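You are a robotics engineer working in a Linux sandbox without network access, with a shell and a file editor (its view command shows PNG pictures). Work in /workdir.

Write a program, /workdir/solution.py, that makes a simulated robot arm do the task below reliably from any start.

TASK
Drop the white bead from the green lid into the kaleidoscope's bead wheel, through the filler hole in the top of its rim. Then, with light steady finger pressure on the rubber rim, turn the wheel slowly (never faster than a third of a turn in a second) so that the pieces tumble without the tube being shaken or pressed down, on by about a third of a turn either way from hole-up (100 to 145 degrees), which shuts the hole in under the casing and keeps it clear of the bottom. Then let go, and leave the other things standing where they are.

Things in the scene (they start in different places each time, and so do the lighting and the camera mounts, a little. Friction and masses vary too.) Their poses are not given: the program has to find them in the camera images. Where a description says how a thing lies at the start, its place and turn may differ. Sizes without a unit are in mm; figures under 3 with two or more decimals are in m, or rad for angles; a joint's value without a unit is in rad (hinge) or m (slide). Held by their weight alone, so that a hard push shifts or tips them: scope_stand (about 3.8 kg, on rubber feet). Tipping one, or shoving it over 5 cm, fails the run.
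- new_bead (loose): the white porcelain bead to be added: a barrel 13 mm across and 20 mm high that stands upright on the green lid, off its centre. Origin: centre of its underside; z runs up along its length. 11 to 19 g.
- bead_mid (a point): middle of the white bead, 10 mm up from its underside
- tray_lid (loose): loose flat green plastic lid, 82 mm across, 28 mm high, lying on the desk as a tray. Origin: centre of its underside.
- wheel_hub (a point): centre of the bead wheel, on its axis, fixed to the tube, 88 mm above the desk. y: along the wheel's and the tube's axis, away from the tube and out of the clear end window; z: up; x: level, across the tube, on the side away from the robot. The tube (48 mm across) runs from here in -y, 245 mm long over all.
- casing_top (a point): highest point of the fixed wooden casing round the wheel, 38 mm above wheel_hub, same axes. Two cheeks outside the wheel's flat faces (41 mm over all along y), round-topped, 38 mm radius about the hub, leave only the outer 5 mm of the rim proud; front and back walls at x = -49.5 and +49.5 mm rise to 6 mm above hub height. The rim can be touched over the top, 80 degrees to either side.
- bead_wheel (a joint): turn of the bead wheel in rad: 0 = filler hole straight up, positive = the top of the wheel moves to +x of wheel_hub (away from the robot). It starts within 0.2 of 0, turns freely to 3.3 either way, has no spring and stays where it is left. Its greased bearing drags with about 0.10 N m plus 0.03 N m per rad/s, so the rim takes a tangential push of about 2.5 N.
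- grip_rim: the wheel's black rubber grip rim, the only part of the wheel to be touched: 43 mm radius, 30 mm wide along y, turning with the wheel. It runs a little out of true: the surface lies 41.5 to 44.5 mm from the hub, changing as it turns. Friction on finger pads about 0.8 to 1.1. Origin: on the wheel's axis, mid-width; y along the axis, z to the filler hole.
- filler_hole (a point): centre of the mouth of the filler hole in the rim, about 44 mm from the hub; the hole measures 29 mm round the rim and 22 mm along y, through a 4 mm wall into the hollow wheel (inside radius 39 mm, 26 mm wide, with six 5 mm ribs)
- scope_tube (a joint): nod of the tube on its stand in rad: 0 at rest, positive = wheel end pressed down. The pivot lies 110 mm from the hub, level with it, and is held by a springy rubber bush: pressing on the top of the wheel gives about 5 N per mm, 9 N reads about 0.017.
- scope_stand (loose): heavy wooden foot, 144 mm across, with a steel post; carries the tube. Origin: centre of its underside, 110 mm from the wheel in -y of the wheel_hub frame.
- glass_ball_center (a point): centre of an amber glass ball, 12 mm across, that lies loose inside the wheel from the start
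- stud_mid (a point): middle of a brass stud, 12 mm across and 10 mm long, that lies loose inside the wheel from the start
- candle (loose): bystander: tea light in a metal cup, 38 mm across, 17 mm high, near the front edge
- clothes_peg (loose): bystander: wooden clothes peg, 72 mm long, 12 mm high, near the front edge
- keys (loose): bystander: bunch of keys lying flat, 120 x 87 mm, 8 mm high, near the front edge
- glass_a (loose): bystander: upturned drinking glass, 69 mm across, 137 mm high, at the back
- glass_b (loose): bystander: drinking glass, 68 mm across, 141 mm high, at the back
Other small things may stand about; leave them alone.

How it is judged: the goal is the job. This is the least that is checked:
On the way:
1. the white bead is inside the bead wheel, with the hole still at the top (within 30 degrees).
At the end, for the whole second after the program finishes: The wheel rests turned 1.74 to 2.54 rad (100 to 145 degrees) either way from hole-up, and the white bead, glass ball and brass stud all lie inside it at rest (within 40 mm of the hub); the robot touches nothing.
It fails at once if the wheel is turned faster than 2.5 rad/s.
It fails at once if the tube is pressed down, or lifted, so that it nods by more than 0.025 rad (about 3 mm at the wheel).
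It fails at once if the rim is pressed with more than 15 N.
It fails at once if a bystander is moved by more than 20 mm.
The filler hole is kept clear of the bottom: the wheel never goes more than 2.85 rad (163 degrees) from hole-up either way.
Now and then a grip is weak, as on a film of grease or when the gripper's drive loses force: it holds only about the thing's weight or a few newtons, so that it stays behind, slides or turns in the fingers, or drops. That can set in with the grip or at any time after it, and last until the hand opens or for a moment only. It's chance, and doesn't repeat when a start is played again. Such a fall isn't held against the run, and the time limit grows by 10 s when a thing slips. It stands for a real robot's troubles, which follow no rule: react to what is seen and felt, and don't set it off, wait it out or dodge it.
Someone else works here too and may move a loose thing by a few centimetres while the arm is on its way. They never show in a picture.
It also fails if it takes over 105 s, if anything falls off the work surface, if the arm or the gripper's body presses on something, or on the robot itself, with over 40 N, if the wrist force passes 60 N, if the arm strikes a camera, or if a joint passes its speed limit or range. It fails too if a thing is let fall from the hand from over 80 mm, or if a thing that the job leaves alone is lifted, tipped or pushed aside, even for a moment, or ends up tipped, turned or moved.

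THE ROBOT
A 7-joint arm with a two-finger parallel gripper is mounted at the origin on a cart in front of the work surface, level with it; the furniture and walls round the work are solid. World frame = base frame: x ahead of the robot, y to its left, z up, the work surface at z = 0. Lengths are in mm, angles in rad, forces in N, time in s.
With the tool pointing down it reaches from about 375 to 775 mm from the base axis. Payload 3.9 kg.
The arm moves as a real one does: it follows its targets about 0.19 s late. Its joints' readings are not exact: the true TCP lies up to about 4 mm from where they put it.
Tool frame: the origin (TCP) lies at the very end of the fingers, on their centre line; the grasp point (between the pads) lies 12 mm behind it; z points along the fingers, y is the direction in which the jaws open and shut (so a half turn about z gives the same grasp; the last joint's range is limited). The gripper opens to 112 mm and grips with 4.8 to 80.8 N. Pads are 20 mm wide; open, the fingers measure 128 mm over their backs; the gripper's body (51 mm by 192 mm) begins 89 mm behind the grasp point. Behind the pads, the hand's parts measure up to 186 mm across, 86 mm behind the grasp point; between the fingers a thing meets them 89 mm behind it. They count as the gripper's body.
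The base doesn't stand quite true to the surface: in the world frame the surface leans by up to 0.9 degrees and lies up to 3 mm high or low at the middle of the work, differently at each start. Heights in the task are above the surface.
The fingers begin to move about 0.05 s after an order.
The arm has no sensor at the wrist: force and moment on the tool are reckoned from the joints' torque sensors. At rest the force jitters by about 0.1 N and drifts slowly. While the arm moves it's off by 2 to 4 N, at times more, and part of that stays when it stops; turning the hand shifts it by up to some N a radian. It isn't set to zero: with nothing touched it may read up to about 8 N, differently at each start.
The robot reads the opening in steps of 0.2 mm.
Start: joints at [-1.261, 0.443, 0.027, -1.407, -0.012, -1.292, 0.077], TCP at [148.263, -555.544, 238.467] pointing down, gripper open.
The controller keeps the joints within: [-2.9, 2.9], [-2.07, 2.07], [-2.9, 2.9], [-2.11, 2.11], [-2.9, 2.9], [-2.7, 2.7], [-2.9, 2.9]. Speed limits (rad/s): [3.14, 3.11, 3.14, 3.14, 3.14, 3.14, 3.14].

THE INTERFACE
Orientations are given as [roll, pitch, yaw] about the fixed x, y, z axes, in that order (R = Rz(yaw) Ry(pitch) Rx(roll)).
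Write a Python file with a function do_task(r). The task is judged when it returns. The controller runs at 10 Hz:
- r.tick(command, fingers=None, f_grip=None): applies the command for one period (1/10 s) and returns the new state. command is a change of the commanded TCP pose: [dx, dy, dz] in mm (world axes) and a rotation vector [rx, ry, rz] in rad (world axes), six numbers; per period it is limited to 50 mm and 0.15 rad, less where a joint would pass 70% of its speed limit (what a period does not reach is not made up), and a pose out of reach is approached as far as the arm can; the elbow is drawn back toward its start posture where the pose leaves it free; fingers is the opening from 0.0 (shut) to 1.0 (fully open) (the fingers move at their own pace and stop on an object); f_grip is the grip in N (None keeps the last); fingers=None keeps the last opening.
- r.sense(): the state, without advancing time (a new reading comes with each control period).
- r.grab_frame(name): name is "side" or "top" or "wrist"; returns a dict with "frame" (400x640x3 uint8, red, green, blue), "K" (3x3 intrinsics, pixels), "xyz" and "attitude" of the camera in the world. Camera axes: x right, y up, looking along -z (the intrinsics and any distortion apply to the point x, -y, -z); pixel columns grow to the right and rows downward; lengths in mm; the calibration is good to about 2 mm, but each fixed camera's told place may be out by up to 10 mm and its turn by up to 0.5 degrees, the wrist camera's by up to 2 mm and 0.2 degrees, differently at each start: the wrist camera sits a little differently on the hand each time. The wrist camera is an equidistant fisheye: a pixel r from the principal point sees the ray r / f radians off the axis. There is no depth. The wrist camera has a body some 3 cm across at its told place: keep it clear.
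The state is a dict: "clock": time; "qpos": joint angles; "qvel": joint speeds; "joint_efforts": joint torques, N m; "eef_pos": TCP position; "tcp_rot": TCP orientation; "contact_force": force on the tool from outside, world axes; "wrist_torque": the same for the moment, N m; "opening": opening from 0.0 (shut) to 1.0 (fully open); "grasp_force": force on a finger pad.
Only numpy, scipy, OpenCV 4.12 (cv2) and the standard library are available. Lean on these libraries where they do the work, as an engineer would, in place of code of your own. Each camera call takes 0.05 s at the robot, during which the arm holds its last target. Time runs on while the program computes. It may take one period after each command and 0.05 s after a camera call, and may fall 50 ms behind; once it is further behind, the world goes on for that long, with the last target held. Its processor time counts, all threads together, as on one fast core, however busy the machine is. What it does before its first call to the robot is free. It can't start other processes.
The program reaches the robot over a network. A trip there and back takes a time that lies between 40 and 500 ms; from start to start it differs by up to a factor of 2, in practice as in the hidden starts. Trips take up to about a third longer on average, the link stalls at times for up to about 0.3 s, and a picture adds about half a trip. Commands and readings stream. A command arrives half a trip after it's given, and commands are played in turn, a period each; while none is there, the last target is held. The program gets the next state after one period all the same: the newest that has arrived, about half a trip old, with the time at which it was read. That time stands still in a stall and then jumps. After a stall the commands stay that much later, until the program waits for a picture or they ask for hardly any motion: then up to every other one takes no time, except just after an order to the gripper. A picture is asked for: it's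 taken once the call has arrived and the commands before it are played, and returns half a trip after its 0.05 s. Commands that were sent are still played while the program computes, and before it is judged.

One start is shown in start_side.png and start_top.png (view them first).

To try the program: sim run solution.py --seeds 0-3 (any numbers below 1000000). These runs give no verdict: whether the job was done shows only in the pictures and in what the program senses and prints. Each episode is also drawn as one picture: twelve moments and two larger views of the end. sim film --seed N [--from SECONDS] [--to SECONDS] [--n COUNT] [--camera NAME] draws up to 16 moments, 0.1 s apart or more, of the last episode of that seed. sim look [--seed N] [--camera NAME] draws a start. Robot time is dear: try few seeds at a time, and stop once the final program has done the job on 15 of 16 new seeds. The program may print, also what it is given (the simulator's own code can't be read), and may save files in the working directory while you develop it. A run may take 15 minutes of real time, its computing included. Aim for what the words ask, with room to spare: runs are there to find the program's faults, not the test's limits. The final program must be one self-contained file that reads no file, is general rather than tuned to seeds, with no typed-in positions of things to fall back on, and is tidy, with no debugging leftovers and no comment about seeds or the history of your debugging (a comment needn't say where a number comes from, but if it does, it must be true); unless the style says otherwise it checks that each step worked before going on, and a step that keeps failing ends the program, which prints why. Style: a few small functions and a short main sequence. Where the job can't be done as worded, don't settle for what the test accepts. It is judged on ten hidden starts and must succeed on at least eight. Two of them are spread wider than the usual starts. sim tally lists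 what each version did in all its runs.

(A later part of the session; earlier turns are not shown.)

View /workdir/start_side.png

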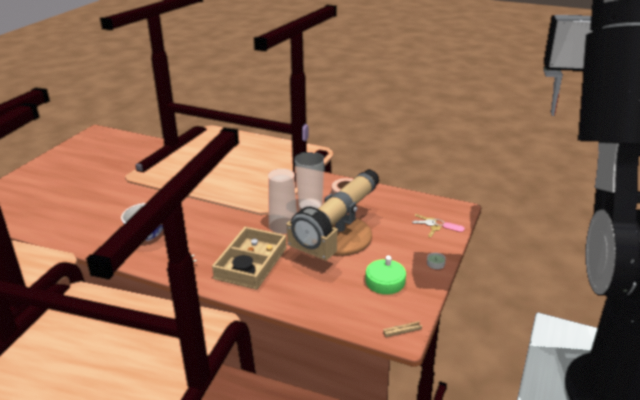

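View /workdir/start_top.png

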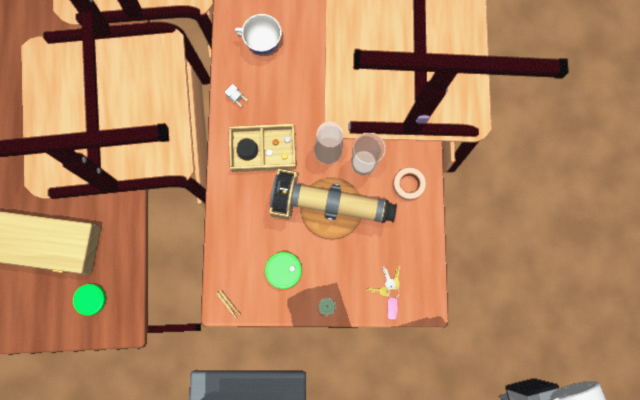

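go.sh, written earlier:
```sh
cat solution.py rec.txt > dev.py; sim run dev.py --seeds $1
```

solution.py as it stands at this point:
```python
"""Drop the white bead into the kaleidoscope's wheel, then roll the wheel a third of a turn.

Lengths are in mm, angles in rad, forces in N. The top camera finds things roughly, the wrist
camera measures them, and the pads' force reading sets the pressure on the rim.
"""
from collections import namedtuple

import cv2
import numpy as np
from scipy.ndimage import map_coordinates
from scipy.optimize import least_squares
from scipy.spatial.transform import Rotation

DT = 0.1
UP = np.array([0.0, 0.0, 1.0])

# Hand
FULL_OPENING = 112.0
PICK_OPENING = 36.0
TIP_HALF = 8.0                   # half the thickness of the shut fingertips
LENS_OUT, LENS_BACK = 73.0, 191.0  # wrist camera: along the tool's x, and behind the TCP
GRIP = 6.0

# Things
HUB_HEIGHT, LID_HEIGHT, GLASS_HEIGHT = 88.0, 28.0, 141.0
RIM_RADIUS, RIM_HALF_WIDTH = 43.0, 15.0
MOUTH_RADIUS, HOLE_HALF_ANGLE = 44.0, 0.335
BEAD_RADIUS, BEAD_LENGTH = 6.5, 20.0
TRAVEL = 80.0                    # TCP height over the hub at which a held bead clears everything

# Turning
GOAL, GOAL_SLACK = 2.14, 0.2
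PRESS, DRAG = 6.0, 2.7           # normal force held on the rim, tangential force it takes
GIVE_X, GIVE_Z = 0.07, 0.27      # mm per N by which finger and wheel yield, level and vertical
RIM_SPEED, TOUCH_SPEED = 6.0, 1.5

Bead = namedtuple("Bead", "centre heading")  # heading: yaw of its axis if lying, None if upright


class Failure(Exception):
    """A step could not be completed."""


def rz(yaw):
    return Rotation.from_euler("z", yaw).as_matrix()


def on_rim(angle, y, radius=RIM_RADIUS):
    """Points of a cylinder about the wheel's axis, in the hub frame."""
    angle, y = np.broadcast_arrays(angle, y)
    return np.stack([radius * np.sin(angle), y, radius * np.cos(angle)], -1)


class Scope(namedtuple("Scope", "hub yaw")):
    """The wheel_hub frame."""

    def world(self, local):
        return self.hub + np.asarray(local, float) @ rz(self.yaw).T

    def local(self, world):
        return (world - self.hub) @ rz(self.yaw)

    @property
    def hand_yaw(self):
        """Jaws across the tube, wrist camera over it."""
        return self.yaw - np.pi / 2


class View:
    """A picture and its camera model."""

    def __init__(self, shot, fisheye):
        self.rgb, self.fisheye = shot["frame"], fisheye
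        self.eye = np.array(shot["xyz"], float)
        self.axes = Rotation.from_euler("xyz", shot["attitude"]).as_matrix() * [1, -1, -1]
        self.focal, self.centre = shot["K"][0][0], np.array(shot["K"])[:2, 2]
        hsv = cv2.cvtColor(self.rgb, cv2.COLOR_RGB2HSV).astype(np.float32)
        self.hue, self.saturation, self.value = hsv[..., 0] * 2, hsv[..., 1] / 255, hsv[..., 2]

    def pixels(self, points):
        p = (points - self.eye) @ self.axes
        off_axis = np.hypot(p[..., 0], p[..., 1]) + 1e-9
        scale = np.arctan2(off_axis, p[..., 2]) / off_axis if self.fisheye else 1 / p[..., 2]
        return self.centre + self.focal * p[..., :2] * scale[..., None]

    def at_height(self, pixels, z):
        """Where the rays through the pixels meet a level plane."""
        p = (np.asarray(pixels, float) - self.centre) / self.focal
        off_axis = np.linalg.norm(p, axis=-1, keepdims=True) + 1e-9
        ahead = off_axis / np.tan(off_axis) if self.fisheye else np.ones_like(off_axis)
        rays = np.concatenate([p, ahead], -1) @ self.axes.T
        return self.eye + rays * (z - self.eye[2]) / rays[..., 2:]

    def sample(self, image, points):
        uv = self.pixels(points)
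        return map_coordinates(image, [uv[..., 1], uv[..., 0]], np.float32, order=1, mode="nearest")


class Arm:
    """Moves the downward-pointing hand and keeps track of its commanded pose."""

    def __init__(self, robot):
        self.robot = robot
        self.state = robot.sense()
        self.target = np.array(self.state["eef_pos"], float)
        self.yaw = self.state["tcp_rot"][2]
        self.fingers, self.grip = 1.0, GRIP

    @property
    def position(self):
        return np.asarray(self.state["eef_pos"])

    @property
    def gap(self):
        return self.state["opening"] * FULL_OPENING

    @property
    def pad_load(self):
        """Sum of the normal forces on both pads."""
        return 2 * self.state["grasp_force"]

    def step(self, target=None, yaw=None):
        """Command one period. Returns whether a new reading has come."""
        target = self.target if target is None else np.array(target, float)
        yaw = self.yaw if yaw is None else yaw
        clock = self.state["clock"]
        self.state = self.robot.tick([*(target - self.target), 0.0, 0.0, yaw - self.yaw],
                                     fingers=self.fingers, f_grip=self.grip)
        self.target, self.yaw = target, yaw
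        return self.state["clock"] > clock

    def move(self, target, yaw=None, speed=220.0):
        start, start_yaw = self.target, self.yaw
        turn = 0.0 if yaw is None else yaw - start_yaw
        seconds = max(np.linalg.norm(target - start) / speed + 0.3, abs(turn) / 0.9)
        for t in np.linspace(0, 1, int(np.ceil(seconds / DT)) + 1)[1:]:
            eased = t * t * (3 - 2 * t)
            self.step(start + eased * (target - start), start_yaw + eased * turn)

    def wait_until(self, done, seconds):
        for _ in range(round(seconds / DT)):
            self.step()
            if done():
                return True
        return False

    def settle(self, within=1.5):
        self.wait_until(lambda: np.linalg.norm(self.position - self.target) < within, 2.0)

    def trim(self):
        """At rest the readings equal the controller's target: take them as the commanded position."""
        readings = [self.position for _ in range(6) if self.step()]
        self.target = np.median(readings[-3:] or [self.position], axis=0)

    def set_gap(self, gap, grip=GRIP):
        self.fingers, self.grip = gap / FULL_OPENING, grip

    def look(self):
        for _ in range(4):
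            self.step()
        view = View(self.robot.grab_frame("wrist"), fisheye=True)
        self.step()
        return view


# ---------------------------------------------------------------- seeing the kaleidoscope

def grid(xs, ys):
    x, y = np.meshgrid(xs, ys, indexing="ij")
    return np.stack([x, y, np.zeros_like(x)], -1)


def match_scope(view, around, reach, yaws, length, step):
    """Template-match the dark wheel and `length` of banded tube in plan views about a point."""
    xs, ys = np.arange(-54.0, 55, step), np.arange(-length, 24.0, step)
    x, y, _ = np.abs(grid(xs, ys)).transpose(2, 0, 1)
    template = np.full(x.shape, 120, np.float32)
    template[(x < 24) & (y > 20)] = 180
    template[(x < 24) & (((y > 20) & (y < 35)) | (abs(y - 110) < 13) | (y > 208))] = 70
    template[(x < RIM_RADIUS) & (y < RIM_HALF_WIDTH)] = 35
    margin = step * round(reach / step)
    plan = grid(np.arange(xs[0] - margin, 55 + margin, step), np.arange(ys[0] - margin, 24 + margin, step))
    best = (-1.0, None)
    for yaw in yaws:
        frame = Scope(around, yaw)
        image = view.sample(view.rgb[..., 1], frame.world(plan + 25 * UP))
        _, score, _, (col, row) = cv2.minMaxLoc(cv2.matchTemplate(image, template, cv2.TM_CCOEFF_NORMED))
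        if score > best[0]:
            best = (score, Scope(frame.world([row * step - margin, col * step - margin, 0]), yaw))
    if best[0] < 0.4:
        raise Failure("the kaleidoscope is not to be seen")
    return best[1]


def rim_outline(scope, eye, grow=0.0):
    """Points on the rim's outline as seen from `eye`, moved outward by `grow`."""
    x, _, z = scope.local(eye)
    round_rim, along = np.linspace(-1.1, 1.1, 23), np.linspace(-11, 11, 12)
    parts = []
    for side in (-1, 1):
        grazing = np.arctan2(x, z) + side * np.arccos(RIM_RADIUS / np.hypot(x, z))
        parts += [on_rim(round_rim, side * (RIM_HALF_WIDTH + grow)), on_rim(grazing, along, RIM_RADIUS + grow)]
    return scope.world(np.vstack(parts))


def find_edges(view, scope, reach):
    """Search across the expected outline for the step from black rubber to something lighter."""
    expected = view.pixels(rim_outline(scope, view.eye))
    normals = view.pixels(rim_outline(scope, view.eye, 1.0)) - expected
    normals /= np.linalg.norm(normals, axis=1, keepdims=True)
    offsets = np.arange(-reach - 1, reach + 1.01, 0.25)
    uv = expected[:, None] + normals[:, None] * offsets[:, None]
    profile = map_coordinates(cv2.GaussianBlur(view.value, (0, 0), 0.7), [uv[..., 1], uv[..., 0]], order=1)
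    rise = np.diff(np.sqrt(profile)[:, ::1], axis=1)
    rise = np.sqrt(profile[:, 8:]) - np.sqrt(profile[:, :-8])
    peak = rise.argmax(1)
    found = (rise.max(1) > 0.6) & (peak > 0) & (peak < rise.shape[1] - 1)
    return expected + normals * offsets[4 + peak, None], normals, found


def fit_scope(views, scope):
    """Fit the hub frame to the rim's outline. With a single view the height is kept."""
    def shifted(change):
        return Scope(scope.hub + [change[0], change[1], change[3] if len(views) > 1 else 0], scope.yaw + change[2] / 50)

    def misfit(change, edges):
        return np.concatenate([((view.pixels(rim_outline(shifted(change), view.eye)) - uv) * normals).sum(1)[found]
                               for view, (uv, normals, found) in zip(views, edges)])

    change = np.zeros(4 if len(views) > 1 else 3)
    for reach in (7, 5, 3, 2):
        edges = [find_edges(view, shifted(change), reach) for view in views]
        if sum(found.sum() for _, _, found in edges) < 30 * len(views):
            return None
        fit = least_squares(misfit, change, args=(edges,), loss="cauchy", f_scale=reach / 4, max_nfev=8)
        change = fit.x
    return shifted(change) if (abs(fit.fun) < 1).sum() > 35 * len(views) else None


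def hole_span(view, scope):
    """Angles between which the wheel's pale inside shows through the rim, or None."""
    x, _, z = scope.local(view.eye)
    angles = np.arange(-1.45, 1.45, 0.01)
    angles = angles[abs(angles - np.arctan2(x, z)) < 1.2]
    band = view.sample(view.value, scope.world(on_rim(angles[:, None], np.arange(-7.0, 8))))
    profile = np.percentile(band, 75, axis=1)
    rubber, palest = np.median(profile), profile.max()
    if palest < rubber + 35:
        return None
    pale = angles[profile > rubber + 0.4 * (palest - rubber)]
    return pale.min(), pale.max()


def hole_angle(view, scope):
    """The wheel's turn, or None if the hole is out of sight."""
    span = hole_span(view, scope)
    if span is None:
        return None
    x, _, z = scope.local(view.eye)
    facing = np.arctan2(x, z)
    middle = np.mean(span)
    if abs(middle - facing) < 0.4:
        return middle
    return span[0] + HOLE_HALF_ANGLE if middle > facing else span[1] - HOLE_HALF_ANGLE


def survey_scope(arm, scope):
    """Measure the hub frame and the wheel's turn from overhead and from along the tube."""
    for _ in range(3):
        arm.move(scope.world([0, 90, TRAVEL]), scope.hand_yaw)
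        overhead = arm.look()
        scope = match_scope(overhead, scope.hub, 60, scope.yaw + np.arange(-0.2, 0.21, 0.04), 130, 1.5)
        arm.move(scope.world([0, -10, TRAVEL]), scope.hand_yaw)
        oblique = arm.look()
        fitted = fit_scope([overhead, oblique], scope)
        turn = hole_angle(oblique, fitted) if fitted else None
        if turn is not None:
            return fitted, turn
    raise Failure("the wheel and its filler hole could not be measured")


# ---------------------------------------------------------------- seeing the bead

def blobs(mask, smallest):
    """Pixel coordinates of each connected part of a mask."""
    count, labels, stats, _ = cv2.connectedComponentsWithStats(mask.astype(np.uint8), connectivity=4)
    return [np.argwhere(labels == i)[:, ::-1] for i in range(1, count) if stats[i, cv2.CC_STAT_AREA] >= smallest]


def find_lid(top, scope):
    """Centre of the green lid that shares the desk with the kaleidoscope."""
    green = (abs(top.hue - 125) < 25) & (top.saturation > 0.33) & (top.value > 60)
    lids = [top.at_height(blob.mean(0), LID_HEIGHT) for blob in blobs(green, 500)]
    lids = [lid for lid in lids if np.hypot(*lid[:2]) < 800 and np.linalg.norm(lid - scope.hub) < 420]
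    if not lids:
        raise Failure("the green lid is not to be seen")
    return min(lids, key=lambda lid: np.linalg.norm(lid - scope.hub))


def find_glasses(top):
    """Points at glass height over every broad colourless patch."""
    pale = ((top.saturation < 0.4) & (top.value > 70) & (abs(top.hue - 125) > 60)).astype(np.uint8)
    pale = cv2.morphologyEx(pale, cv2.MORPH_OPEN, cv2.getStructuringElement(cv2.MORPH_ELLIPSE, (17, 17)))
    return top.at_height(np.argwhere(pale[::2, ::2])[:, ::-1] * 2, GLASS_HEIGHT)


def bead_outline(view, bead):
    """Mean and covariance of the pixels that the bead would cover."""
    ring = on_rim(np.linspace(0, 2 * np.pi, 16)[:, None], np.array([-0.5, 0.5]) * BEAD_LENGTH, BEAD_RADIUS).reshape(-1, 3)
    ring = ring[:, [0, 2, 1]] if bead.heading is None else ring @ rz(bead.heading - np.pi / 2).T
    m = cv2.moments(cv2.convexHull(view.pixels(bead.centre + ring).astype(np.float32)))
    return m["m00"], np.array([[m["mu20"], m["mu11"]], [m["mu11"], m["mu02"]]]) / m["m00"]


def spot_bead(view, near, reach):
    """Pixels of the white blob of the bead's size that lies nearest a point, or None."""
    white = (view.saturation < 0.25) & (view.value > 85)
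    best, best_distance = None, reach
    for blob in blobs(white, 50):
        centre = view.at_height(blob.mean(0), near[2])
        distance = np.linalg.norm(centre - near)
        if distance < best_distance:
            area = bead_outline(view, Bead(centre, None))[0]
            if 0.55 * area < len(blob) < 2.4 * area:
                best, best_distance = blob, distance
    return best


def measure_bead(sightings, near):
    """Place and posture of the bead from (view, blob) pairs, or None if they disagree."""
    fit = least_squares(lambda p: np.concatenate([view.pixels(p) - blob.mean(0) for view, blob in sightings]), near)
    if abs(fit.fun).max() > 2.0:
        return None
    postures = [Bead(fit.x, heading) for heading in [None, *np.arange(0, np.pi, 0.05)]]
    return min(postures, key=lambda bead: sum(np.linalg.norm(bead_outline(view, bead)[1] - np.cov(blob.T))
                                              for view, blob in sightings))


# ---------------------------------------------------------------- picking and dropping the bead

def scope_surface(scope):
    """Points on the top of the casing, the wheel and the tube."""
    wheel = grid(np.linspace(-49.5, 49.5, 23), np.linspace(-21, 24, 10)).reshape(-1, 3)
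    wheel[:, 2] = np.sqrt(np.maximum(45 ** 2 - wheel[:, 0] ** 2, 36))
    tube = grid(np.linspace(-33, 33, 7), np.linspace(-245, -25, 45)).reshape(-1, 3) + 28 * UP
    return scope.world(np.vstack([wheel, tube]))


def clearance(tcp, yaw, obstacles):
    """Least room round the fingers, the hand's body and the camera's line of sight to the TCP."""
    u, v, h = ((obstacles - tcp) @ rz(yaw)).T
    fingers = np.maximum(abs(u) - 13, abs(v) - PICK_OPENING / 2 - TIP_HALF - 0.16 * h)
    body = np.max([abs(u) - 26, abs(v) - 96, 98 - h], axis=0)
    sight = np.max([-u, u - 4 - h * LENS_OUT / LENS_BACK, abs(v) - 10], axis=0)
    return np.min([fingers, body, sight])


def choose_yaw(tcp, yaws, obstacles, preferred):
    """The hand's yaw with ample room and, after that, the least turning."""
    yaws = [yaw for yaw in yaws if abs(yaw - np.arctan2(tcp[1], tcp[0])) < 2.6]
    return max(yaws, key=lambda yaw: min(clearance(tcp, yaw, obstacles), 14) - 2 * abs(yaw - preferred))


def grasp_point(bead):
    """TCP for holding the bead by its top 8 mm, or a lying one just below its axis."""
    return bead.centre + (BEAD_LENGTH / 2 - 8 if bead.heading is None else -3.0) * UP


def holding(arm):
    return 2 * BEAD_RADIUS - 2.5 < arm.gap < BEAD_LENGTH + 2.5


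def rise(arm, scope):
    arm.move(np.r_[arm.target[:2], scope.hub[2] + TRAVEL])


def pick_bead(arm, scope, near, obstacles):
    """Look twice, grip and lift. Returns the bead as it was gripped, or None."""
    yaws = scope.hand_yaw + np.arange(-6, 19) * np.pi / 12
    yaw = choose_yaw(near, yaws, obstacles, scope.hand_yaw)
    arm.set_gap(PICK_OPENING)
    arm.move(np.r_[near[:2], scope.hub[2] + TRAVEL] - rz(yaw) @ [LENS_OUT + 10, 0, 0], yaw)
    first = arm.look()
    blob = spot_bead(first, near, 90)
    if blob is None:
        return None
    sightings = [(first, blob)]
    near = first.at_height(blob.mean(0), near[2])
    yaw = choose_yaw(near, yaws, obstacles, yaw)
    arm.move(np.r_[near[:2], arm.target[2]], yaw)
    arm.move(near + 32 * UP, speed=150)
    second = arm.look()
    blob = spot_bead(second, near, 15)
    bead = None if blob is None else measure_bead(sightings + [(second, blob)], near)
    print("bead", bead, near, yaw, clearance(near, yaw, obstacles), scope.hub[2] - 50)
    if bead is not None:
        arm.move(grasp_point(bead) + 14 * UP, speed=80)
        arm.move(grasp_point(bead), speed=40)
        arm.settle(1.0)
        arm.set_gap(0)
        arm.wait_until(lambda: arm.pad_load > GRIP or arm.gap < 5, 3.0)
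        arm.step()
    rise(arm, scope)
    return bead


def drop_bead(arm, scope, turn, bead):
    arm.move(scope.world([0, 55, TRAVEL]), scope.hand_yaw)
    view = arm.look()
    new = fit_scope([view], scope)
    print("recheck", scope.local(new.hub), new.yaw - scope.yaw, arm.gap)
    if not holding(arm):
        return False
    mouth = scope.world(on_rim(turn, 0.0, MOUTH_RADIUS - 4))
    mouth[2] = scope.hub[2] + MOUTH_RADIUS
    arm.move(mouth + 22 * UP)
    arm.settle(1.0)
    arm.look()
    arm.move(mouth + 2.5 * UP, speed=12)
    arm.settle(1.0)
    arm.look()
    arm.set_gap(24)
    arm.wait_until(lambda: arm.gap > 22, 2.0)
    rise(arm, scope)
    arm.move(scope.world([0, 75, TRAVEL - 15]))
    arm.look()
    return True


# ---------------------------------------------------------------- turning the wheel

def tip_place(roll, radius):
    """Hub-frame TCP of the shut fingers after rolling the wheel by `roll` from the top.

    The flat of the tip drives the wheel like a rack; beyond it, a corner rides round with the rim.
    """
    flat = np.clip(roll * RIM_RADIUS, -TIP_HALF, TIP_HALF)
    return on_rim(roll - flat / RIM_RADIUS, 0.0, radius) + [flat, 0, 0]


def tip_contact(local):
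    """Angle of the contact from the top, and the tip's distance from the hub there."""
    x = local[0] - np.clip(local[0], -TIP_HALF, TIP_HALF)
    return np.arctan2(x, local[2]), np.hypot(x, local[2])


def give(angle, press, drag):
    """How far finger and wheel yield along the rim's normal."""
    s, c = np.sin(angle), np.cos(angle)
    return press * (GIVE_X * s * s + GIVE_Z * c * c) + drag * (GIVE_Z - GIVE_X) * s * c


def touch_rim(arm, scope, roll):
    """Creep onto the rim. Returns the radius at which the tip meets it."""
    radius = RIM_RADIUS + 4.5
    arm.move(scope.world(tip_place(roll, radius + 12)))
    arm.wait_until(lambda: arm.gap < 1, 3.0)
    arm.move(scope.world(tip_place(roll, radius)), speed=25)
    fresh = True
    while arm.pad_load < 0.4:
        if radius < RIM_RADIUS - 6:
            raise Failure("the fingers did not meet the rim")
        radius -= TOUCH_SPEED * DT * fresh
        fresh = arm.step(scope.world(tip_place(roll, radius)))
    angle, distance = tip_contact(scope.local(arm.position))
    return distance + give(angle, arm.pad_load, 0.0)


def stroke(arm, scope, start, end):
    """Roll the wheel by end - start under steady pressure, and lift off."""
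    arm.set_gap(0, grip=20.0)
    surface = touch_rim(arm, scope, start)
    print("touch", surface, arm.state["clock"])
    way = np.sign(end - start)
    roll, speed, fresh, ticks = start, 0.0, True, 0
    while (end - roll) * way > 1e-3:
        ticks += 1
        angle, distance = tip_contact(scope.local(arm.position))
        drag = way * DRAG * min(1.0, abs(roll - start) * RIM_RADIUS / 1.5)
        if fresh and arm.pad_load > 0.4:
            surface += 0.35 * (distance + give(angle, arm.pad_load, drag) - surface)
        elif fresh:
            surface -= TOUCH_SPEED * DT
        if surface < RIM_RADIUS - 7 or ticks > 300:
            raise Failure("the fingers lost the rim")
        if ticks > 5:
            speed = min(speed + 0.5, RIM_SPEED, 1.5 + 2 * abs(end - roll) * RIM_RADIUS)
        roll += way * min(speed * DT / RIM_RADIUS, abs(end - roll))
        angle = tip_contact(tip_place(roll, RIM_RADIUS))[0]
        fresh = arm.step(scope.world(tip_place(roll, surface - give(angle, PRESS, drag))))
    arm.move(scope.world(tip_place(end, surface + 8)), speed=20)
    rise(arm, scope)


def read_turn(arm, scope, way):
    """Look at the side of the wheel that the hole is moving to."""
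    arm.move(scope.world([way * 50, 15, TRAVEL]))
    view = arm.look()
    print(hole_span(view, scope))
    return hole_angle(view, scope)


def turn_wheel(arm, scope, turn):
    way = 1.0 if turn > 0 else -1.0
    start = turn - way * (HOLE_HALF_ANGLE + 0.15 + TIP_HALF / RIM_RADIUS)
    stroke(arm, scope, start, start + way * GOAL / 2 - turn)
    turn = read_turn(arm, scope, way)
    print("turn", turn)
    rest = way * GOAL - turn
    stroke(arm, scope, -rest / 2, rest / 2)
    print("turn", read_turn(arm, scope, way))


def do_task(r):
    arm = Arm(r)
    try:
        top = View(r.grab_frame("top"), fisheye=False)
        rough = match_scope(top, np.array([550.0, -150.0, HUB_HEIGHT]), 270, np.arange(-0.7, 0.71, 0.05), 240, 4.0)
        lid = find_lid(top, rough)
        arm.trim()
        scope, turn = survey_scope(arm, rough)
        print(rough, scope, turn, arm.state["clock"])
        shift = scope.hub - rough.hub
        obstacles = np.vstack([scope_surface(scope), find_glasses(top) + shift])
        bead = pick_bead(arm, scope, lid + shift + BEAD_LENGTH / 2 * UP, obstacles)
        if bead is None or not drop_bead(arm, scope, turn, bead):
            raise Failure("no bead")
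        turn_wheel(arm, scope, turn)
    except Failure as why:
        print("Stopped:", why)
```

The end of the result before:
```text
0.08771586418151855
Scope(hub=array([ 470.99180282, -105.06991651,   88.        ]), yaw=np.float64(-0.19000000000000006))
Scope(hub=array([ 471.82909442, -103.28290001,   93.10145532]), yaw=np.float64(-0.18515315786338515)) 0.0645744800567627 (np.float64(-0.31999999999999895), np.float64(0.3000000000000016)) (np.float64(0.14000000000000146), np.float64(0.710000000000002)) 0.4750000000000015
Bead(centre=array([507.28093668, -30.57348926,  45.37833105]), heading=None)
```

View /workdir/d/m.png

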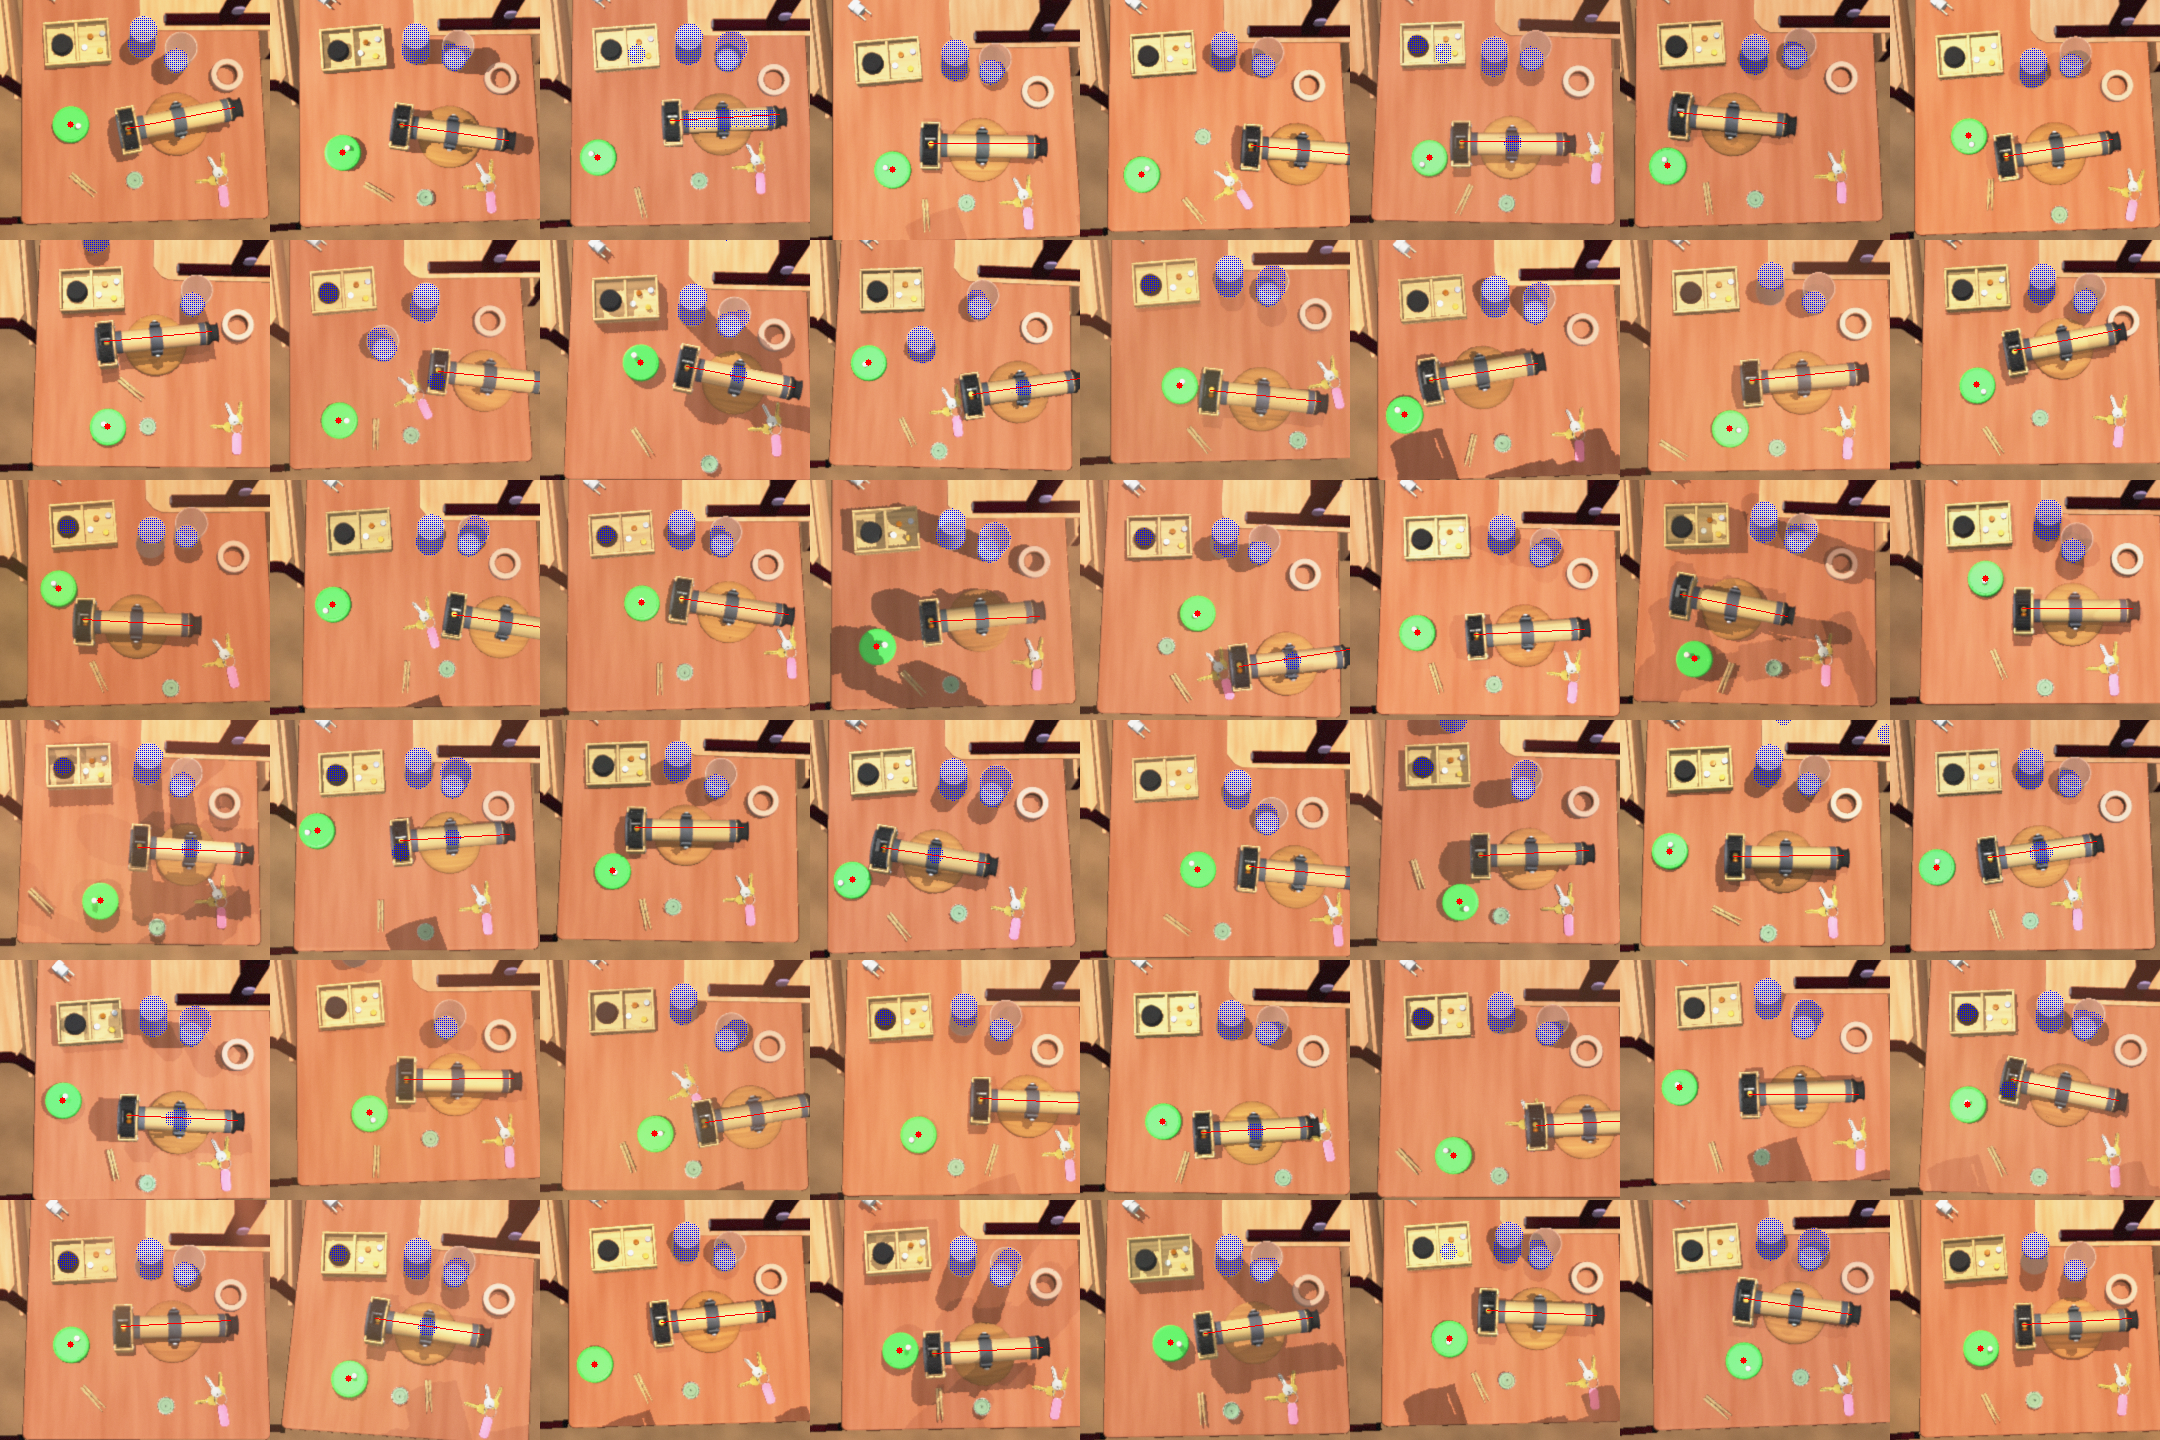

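```bash
cd /workdir; python3 - <<'E'
s=open('solution.py').read()
a=s.index('def find_glasses'); b=s.index('def bead_outline')
s=s[:a]+'''def find_glasses(top, scope):
    """Points at glass height over every broad colourless patch, be it a glass's top or its foot."""
    pale = ((top.saturation < 0.4) & (top.value > 70) & (abs(top.hue - 125) > 60)).astype(np.uint8)
    pale = cv2.morphologyEx(pale, cv2.MORPH_OPEN, cv2.getStructuringElement(cv2.MORPH_ELLIPSE, (17, 17)))
    pixels = np.argwhere(cv2.dilate(pale, np.ones((5, 5), np.uint8))[::3, ::3])[:, ::-1] * 3
    x, y, _ = scope.local(top.at_height(pixels, HUB_HEIGHT + 25)).T
    pixels = pixels[(abs(x) > 55) | (y > 30) | (y < -250)]
    return np.vstack([top.at_height(pixels, GLASS_HEIGHT), top.at_height(pixels, 0.0) + GLASS_HEIGHT * UP])


'''+s[b:]
s=s.replace('find_glasses(top) +','find_glasses(top, rough) +').replace("    rise = np.diff(np.sqrt(profile)[:, ::1], axis=1)\n","")
open('solution.py','w').write(s)
E
sh go.sh 0-1
cat > show.py <<'E'
import cv2,numpy as np,pickle,sys
rows=[]
for f in sys.argv[1:]:
    P,L=pickle.load(open(f,'rb'))
    ims=[cv2.resize(p['frame'][40:310,170:440,::-1],(384,384),interpolation=cv2.INTER_CUBIC) for p in P if p['name']=='wrist']
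    ims+=[ims[0]*0]*(-len(ims)%5); rows+=[np.hstack(ims[i:i+5]) for i in range(0,len(ims),5)]
cv2.imwrite('d/m.png',np.vstack(rows))
E
python3 show.py d/r_*.pkl
```

View /workdir/d/m.png

```text
seed 0: ran (63.83 s, 0.14 s of it while the program computed)
  peaks (forces smoothed over 0.04 s; joint_speed as a share of its limit): {'wrist_N': 7.68, 'joint_speed': 0.4}
  printed:
    d/r_219029304.pkl
    Scope(hub=array([ 473.23714872, -105.86991203,   88.        ]), yaw=np.float64(-0.1999999999999995)) Scope(hub=array([ 471.59629259, -103.4788012 ,   93.37718692]), yaw=np.float64(-0.18036956054126793)) 1.3322676295501878e-15 6.7
    bead Bead(centre=array([506.01069151, -33.21840298,  44.16016842]), heading=None) [505.46209503 -32.68921317  43.37718692] 0.86682799065533 15.596420882094002 43.37718691828762
    recheck [0.12765961 0.75957466 0.        ] 0.003449140429263392 12.076217662801069
    touch 43.7729705026762 32.975
    (np.float64(0.690000000000002), np.float64(1.1500000000000024))
    turn 1.025000000000002
    touch 42.5834340629513 50.4083
    None
    turn None
seed 1: ran (65.38 s, 0.17 s of it while the program computed)
  peaks (forces smoothed over 0.04 s; joint_speed as a share of its limit): {'wrist_N': 18.37, 'joint_speed': 0.23}
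  printed:
    d/r_219028355.pkl
    Scope(hub=array([ 513.43791953, -175.75294686,   88.        ]), yaw=np.float64(0.1500000000000008)) Scope(hub=array([ 521.66958502, -185.12325077,   90.19138233]), yaw=np.float64(0.19015035809144226)) -0.0399999999999987 13.1917
    bead Bead(centre=array([535.15108726, -74.55403003,  42.16003357]), heading=None) [535.87724093 -74.6475741   40.19138233] -1.3806459687034542 41.490203537916045 40.1913823324397
    recheck [2.63637937 0.09175765 0.        ] -0.017727278132711355 11.129063336306867
    touch 43.55214640193023 35.3083
    (np.float64(-1.2399999999999998), np.float64(-0.7199999999999993))
    turn -1.0549999999999993
    touch 43.249989417830534 52.1
    None
    turn None
seed 0 drawn, picture: /workdir/pics/film_6_0.png
seed 1 drawn, picture: /workdir/pics/film_6_1.png
2 run
```

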